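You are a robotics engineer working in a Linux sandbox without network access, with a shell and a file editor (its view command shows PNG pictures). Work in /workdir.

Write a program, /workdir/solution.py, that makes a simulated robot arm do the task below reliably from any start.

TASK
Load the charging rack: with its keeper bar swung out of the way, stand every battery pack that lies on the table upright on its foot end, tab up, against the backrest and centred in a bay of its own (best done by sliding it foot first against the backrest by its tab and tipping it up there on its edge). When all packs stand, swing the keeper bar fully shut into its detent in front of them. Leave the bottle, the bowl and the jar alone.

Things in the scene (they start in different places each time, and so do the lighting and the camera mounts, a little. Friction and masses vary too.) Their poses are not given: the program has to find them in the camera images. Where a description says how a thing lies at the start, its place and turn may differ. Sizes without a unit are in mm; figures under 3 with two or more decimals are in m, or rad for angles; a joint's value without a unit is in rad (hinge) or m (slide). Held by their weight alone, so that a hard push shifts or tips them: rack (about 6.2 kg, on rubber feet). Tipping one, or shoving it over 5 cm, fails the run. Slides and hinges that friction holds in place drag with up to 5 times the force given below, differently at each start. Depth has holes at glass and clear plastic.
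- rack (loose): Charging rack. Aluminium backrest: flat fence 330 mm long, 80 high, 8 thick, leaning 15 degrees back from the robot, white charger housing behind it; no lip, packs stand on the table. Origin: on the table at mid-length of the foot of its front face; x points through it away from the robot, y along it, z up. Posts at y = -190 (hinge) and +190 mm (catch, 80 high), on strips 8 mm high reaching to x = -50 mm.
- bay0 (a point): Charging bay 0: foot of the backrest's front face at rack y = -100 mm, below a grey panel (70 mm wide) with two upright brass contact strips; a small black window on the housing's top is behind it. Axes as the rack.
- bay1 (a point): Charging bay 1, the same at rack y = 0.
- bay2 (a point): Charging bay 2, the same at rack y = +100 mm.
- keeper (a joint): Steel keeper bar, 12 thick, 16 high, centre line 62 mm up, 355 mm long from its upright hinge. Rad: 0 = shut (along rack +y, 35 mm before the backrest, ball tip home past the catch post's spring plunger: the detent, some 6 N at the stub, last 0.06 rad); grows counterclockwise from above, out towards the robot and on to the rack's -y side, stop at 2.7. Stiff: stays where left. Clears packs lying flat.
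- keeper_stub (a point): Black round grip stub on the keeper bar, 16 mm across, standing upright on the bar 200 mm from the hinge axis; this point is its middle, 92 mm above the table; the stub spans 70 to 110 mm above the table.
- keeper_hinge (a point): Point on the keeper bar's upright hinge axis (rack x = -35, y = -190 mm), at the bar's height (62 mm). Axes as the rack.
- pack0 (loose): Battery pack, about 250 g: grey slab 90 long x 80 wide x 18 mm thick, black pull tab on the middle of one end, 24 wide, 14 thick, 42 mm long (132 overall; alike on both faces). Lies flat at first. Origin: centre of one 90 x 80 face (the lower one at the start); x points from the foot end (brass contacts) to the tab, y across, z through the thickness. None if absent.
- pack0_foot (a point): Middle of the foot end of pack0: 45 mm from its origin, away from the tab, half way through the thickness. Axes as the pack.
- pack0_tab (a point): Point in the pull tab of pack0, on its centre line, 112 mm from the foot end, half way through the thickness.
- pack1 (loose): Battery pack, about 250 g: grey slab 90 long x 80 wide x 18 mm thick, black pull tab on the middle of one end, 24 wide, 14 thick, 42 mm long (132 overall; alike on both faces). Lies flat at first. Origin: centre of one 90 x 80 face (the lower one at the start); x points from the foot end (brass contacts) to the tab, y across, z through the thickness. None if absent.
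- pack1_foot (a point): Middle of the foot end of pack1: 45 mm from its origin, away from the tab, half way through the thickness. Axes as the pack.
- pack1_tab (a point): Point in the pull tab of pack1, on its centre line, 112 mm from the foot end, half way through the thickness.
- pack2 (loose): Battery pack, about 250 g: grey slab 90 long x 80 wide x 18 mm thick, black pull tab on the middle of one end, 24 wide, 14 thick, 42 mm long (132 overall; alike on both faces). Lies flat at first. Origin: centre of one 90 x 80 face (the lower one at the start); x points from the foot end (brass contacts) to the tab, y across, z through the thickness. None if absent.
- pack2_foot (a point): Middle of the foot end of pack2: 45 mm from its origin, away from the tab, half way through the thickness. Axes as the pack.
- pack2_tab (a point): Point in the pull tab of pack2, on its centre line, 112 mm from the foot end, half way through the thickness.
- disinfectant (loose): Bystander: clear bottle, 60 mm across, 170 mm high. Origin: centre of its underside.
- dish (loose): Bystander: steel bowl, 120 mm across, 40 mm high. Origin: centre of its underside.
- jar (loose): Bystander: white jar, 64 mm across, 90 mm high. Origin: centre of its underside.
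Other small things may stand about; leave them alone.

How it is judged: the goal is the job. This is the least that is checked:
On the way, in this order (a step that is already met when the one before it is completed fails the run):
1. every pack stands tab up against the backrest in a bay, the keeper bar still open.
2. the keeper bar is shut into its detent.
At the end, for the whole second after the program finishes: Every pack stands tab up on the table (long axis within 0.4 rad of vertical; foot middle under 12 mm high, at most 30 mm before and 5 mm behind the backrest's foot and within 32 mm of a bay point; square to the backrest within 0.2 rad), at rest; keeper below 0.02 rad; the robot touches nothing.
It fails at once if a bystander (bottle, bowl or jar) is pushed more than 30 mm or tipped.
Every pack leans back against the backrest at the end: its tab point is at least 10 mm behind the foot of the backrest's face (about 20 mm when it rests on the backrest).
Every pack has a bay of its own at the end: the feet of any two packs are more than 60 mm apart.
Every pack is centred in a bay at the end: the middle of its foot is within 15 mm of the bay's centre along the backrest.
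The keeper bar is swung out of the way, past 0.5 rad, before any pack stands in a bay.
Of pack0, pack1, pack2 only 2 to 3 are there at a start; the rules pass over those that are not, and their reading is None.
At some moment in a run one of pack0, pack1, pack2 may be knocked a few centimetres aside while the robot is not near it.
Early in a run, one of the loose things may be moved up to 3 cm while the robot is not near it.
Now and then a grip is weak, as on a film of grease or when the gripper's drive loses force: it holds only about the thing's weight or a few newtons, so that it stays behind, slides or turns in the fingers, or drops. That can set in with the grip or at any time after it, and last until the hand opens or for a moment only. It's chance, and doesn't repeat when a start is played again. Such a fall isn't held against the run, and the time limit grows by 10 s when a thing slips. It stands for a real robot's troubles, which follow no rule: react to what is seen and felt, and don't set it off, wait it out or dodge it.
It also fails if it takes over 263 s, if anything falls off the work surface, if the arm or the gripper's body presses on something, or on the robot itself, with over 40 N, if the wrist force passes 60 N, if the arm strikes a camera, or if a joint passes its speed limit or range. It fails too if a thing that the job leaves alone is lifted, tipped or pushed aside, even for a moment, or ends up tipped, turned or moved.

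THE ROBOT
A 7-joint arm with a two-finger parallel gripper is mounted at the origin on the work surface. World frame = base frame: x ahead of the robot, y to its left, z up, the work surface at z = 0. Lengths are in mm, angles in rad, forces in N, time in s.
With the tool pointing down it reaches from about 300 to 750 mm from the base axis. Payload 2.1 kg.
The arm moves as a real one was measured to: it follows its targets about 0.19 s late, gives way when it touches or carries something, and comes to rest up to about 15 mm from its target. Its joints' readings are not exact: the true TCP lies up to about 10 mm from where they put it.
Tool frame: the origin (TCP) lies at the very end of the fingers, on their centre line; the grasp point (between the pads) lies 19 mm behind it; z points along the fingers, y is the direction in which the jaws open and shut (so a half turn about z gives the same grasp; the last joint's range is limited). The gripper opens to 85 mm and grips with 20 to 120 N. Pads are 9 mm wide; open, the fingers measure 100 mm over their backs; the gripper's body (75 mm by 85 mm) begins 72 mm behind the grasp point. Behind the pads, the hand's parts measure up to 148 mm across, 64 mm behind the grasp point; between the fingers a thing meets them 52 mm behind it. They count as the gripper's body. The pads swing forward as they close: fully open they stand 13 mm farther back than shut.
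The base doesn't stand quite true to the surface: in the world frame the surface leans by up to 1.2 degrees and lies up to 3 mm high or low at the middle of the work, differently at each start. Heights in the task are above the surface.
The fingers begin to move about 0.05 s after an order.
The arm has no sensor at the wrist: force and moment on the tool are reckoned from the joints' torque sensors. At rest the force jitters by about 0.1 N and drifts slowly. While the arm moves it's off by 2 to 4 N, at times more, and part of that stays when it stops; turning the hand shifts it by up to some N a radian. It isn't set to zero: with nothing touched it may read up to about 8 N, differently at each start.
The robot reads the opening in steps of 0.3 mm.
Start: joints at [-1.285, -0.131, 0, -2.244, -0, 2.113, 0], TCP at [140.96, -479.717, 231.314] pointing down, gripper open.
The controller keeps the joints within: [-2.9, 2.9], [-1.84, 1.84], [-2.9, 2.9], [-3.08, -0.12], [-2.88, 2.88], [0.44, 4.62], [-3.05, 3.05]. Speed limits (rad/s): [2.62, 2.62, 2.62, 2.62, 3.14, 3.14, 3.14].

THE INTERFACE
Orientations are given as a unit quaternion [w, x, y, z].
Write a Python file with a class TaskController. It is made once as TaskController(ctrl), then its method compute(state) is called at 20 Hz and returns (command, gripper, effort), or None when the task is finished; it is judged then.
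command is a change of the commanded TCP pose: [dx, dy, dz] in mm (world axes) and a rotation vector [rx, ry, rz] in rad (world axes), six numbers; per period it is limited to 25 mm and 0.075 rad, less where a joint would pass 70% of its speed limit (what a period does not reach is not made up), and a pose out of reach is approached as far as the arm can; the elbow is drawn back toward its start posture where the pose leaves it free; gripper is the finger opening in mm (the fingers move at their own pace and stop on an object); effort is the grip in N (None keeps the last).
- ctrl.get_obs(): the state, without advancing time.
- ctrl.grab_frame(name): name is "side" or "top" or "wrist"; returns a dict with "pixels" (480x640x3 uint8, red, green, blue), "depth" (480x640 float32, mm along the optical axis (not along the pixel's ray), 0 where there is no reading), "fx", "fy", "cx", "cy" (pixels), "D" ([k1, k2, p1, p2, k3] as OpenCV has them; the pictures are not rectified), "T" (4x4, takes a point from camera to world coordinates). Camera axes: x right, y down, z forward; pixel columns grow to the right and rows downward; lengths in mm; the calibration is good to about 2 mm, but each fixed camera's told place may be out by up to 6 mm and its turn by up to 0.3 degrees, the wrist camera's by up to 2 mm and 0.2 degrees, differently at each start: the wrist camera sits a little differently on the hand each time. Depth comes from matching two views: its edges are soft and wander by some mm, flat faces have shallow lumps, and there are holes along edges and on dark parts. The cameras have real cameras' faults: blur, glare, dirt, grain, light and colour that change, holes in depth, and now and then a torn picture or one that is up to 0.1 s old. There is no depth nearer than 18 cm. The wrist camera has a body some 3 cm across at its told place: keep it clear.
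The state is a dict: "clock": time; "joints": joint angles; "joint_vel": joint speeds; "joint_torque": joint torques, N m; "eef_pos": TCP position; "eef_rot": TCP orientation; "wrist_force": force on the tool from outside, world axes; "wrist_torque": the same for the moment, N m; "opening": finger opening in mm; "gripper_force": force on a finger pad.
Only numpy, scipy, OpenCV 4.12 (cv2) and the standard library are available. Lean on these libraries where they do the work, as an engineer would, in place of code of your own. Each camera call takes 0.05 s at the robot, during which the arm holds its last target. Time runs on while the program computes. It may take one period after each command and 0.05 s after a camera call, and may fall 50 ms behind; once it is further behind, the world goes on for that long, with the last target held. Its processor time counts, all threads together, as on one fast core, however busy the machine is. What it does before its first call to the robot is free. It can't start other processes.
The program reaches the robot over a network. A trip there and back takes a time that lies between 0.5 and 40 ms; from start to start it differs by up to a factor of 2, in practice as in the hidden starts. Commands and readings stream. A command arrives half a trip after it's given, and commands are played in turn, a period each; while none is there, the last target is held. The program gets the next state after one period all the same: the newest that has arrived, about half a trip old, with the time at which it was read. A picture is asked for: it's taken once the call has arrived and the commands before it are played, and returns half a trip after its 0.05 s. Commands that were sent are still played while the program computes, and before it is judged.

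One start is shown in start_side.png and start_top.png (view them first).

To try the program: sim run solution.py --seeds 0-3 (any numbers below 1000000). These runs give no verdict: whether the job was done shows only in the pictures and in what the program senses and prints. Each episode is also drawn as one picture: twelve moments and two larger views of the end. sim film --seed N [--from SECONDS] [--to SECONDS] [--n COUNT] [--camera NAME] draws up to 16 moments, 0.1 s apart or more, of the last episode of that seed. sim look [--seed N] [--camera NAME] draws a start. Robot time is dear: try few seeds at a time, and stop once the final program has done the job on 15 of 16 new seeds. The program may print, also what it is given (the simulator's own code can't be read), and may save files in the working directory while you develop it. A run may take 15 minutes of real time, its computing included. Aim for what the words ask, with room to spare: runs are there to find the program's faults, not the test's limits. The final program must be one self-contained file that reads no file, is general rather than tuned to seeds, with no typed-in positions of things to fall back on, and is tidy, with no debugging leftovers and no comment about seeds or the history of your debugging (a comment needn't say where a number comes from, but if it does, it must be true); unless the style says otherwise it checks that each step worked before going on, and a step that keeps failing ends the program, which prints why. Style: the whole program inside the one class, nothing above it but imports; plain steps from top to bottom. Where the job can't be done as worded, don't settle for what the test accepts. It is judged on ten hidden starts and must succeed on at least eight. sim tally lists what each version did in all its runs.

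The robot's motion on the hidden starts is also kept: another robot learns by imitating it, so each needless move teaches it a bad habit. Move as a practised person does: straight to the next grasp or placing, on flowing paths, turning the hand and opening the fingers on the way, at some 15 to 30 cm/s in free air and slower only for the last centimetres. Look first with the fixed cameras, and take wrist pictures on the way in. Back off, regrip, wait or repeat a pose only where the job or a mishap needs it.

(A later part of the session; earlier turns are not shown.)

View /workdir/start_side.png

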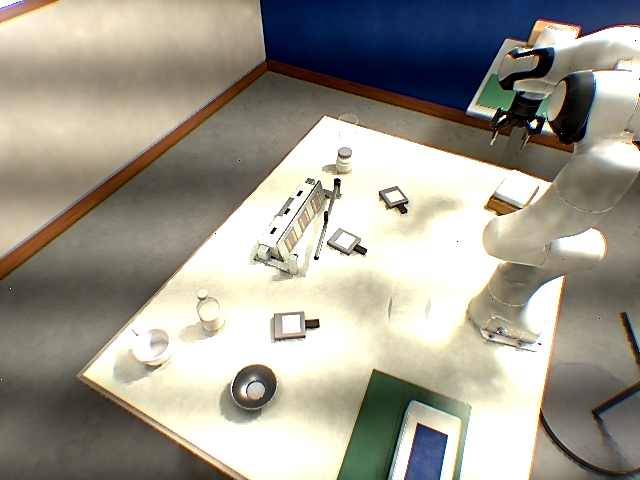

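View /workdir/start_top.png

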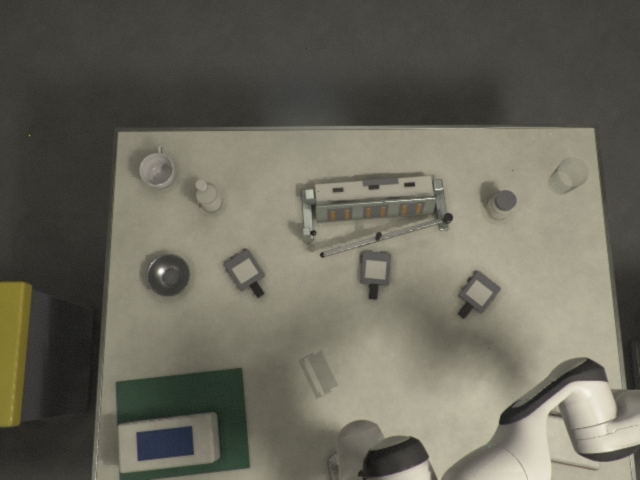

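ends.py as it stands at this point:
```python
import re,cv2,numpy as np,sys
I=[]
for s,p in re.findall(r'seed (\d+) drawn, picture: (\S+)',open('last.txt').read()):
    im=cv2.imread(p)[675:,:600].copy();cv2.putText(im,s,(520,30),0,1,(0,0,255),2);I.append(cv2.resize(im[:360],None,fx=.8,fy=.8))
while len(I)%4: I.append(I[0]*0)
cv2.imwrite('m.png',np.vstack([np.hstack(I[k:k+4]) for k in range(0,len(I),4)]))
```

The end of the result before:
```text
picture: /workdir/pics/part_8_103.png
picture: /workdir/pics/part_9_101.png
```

```bash
cd /workdir && sim film --seed 103 --from 8.4 --to 13.0 --n 16 --camera wrist; sim film --seed 103 --from 22 --to 27 --n 16 --camera wrist; python3 - <<'E'
import cv2,numpy as np,glob
f=sorted(glob.glob('pics/part_*_103.png'),key=lambda p:int(p.split('_')[1]))[-2:]
cv2.imwrite('m.png',np.hstack([cv2.imread(p) for p in f]))
E
```

View /workdir/m.png

View /workdir/pics/part_9_101.png

```text
picture: /workdir/pics/part_10_103.png
picture: /workdir/pics/part_11_103.png
```

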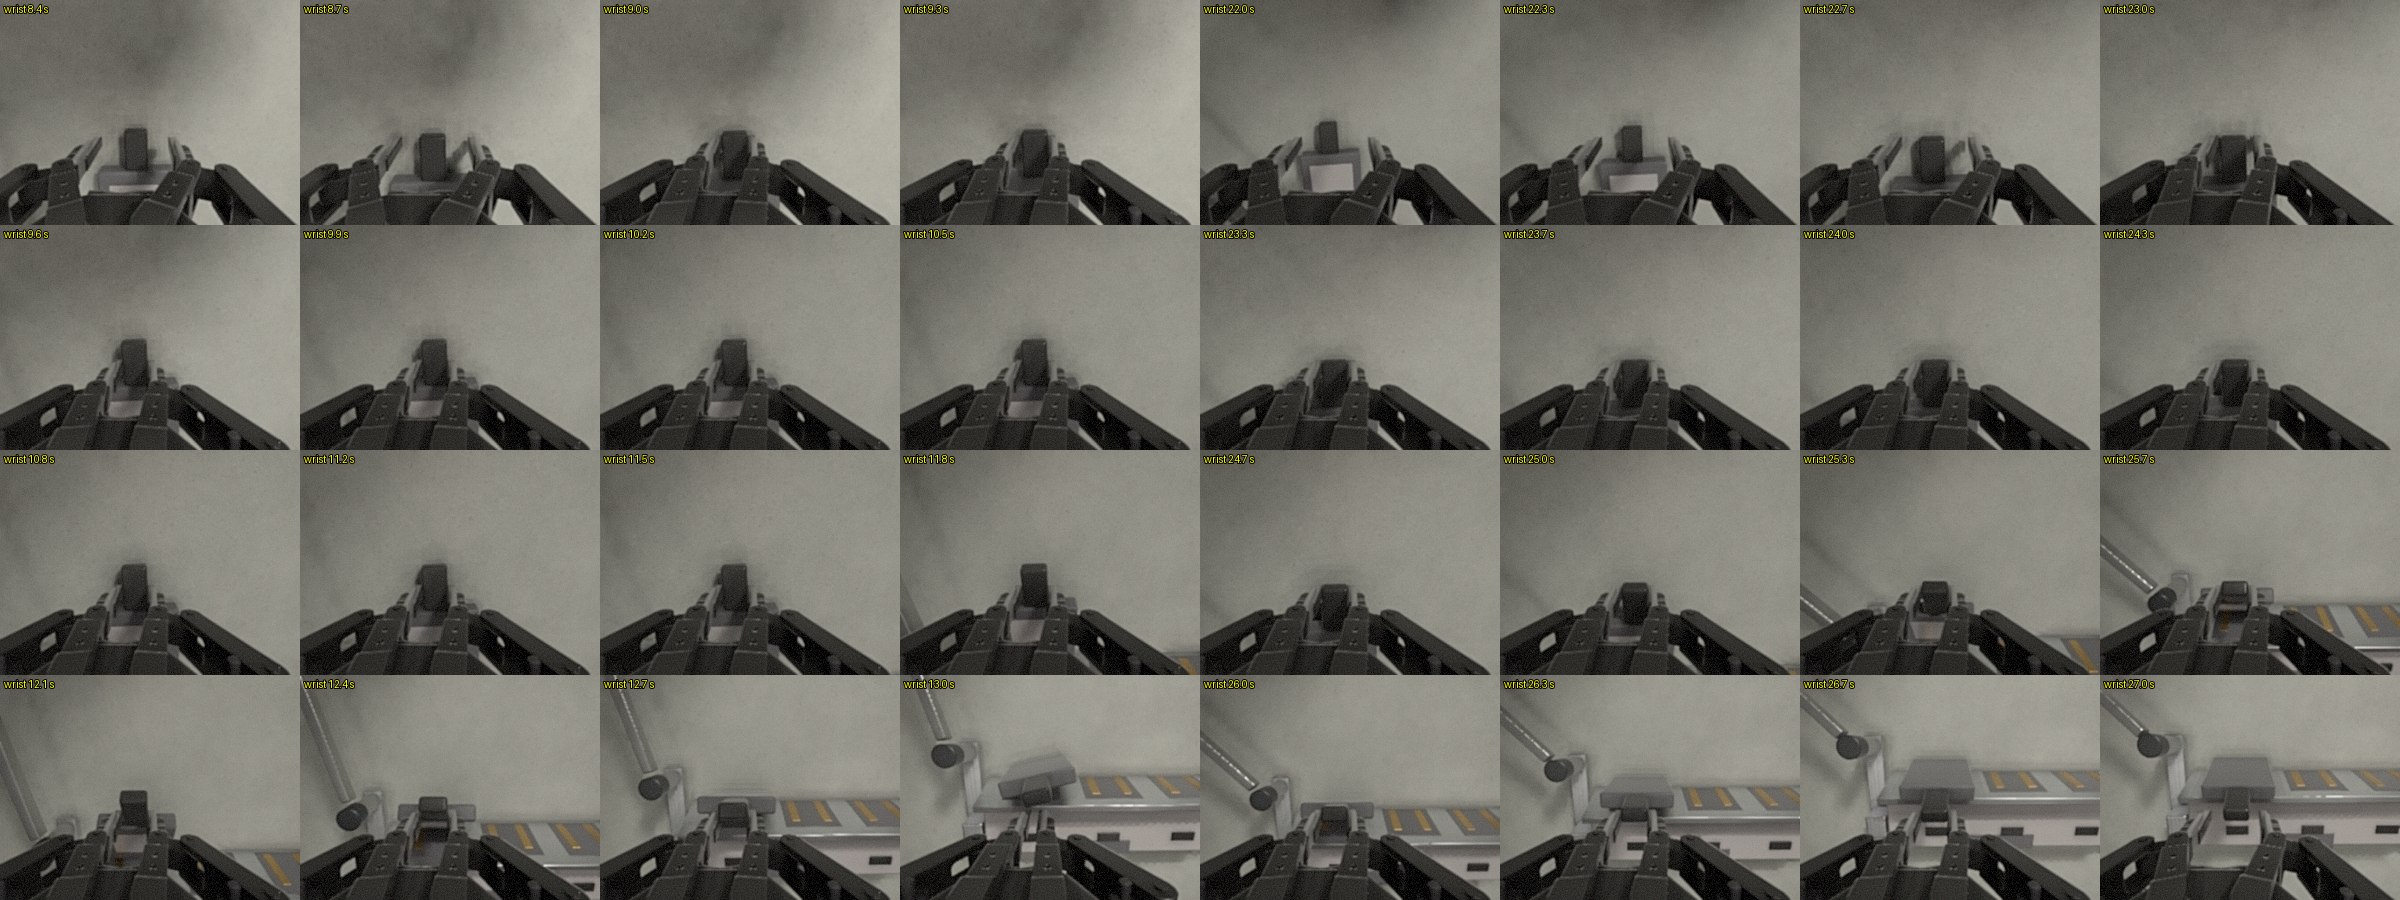

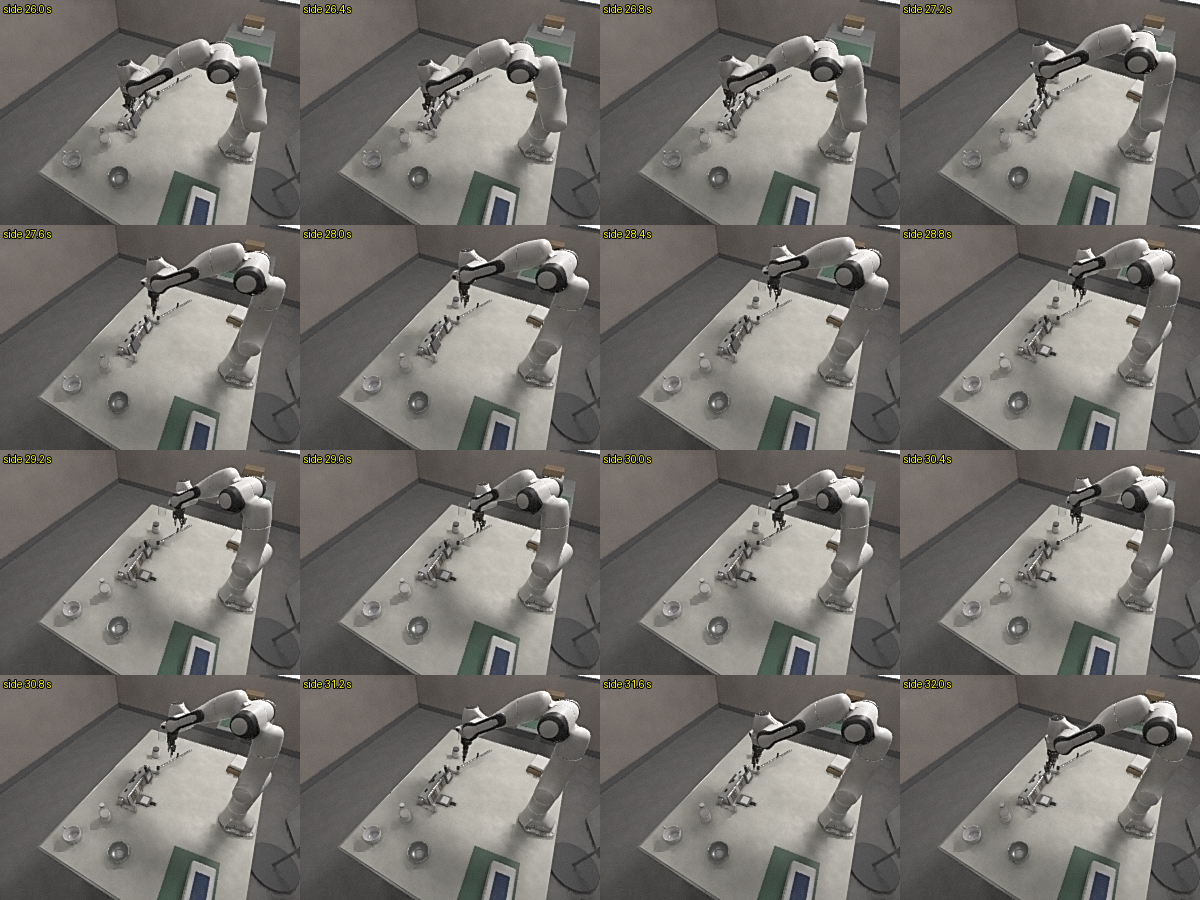

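```bash
cd /workdir && grep -E "^seed .*: ran|push_home ->" all.txt | awk '/^seed/{printf "\n%s ",$2} /push_home/{for(i=1;i<=NF;i++) if($i=="->") printf "%.1f ",$(i+1)}' | tail -32
```

```text

3: 0.0 115.0 108.7 117.8 113.0 112.8 
2: 119.2 108.8 108.3 
3: 107.6 0.0 110.9 
2: 122.1 115.6 115.0 
3: 120.9 113.5 
2: -2.0 5.9 -1.2 
3: -0.4 6.1 
0: -2.4 6.7 
1: 4.8 -3.7 
3: -0.4 6.3 0.0 
4: -0.4 0.1 -1.8 
5: 0.6 3.2 -3.1 
6: 0.4 -4.9 5.6 
7: -0.5 2.6 4.8 
8: -12.0 2.6 
9: -1.6 -1.1 -4.5 3.8 0.0 -3.0 
10: -2.9 1.0 1.9 
11: 2.7 3.7 4.7 
12: -3.8 4.6 4.0 
13: 0.9 1.6 -3.2 
14: -10.8 4.1 5.4 
15: -0.2 -2.4 
14: 2.1 4.2 5.4 
15: 0.2 -4.6 
16: -3.6 3.2 
17: -2.2 -0.9 2.4 1.4 
17: 0.5 -1.4 9.6 1.8 
18: -5.7 -3.3
```

```bash
cd /workdir && cat > ends2.py <<'E'
import re,cv2,numpy as np
I=[]
for s,p in re.findall(r'seed (\d+) drawn, picture: (\S+)',open('last.txt').read()):
    im=cv2.imread(p);a=cv2.resize(im[:225,:300],(600,450));b=im[675:];r=np.hstack([a,b]);cv2.putText(r,s,(20,60),0,1.3,(0,0,255),2);I.append(r)
cv2.imwrite('m.png',np.vstack(I))
E
python3 ends2.py; cp m.png m2.png; sim run solution.py --seeds 104-107 > last.txt 2>&1; cat last.txt | tee -a final.txt | cut -c1-200; python3 ends2.py
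```

View /workdir/m2.png

View /workdir/m.png

```text
seed 104: ran (38.26 s, 0.12 s of it while the program computed)
  peaks (forces smoothed over 0.04 s; joint_speed as a share of its limit): {'wrist_N': 19.97, 'joint_speed': 0.51}
  printed:
    Done: 2 packs stand in their bays and the keeper is shut.
seed 105: ran (52.87 s, 0.12 s of it while the program computed)
  peaks (forces smoothed over 0.04 s; joint_speed as a share of its limit): {'wrist_N': 20.8, 'joint_speed': 0.46}
  printed:
    Done: 2 packs stand in their bays and the keeper is shut.
seed 106: ran (38.35 s, 0.22 s of it while the program computed)
  peaks (forces smoothed over 0.04 s; joint_speed as a share of its limit): {'wrist_N': 18.66, 'joint_speed': 0.52}
  printed:
    Done: 2 packs stand in their bays and the keeper is shut.
seed 107: ran (46.92 s, 0.08 s of it while the program computed)
  peaks (forces smoothed over 0.04 s; joint_speed as a share of its limit): {'wrist_N': 19.62, 'joint_speed': 0.47}
  printed:
    Done: 3 packs stand in their bays and the keeper is shut.
seed 104 drawn, picture: /workdir/pics/film_51_104.png
seed 105 drawn, picture: /workdir/pics/film_51_105.png
seed 106 drawn, picture: /workdir/pics/film_51_106.png
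seed 107 drawn, picture: /workdir/pics/film_51_107.png
4 run
```

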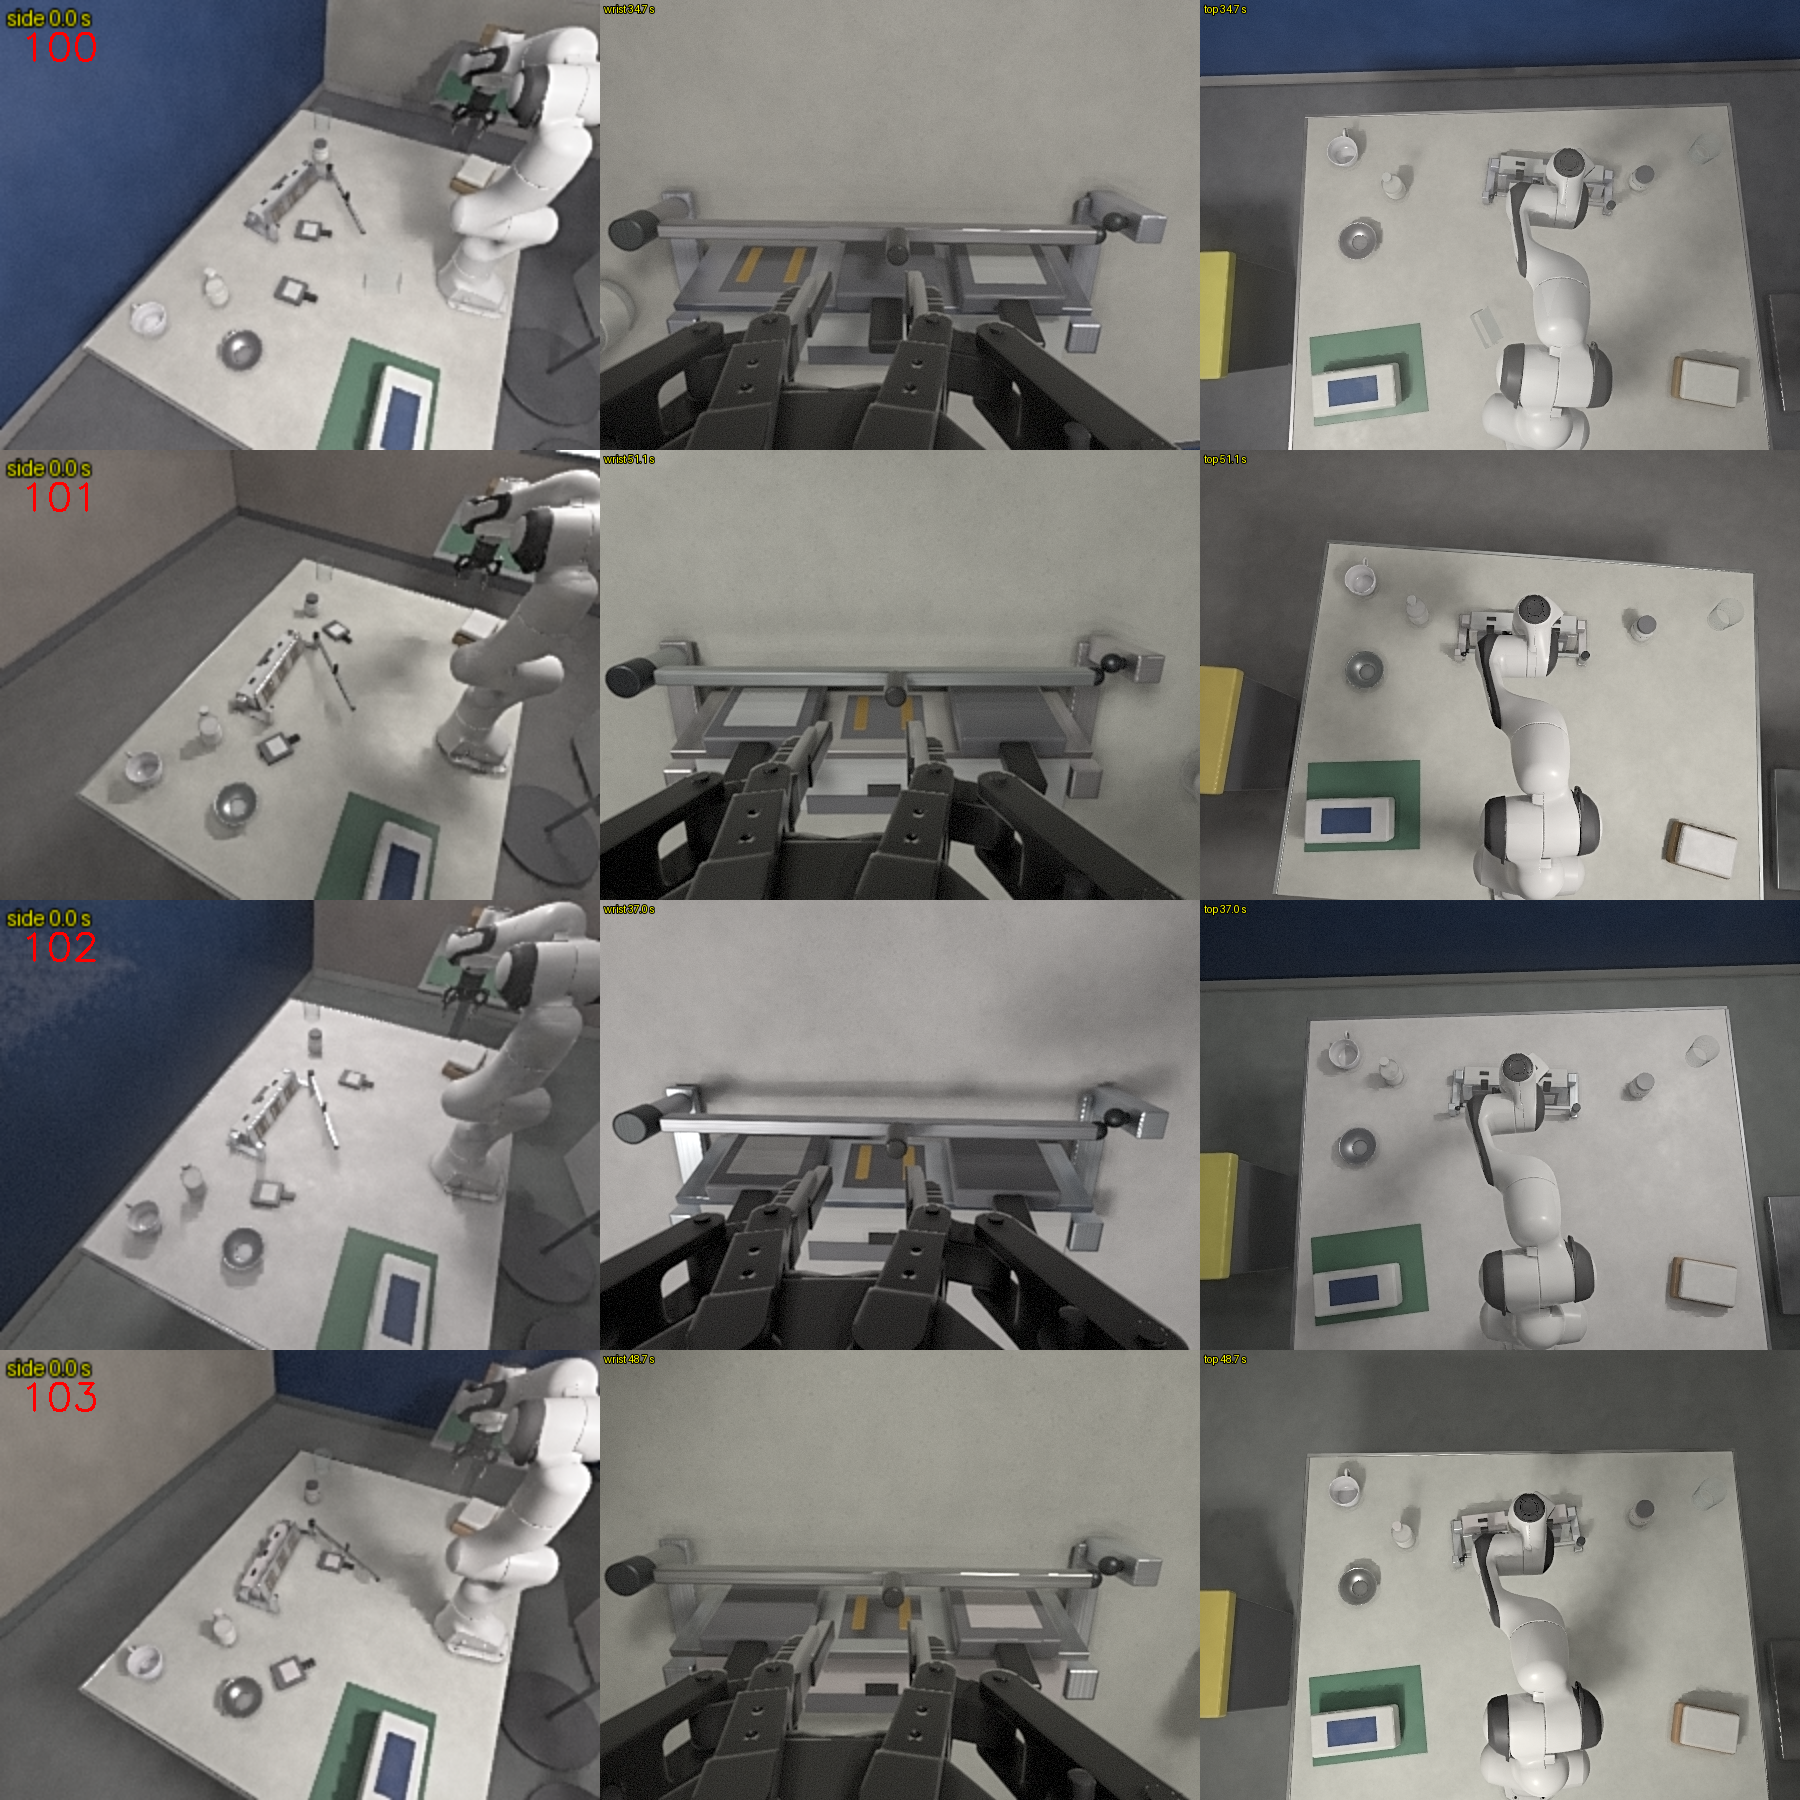

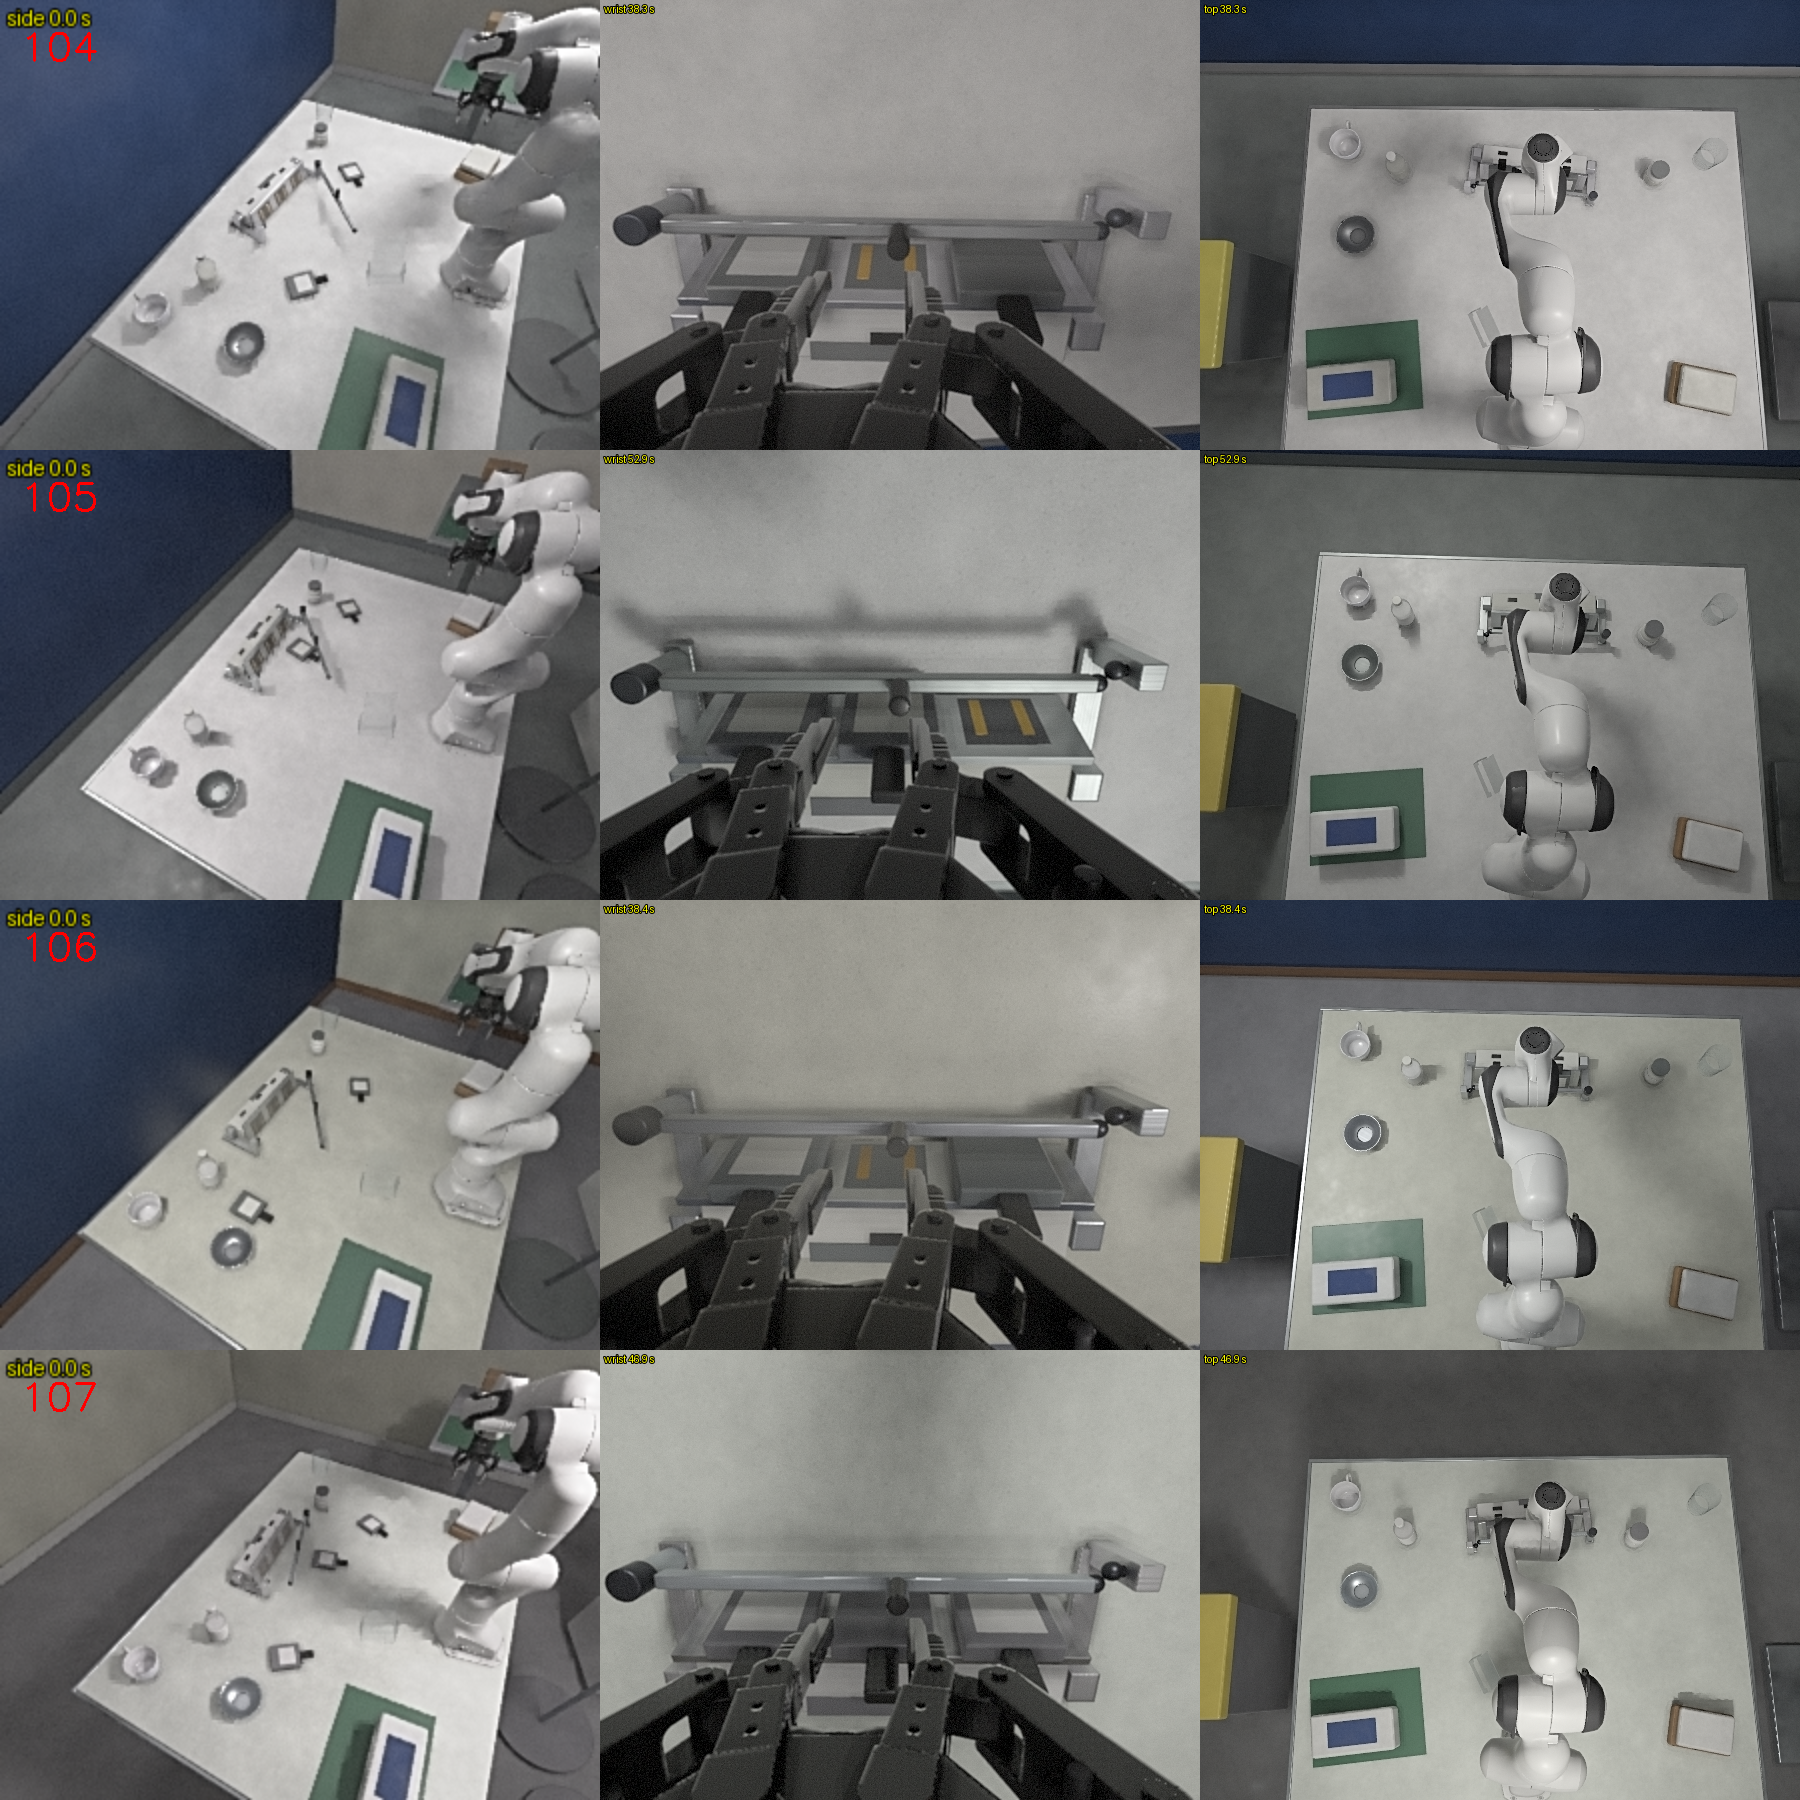

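```bash
cd /workdir && sim film --seed 105 --from 20 --to 42 --n 16 --camera side; cp $(ls -t pics/part_*_105.png | head -1) m2.png; sim run solution.py --seeds 108-111 > last.txt 2>&1; cat last.txt | tee -a final.txt | cut -c1-200; python3 ends2.py
```

View /workdir/m2.png

View /workdir/m.png

```text
picture: /workdir/pics/part_12_105.png
seed 108: ran (34.55 s, 0.15 s of it while the program computed)
  peaks (forces smoothed over 0.04 s; joint_speed as a share of its limit): {'wrist_N': 16.24, 'joint_speed': 0.47}
  printed:
    Done: 2 packs stand in their bays and the keeper is shut.
seed 109: ran (45.83 s, 0.19 s of it while the program computed)
  peaks (forces smoothed over 0.04 s; joint_speed as a share of its limit): {'wrist_N': 16.27, 'joint_speed': 0.51}
  printed:
    Done: 3 packs stand in their bays and the keeper is shut.
seed 110: ran (38.0 s, 0.1 s of it while the program computed)
  peaks (forces smoothed over 0.04 s; joint_speed as a share of its limit): {'wrist_N': 15.53, 'joint_speed': 0.48}
  printed:
    Done: 2 packs stand in their bays and the keeper is shut.
seed 111: ran (58.04 s, 0.27 s of it while the program computed)
  peaks (forces smoothed over 0.04 s; joint_speed as a share of its limit): {'wrist_N': 17.22, 'joint_speed': 0.49}
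  printed:
    Done: 3 packs stand in their bays and the keeper is shut.
seed 108 drawn, picture: /workdir/pics/film_55_108.png
seed 109 drawn, picture: /workdir/pics/film_55_109.png
seed 110 drawn, picture: /workdir/pics/film_55_110.png
seed 111 drawn, picture: /workdir/pics/film_55_111.png
4 run
```

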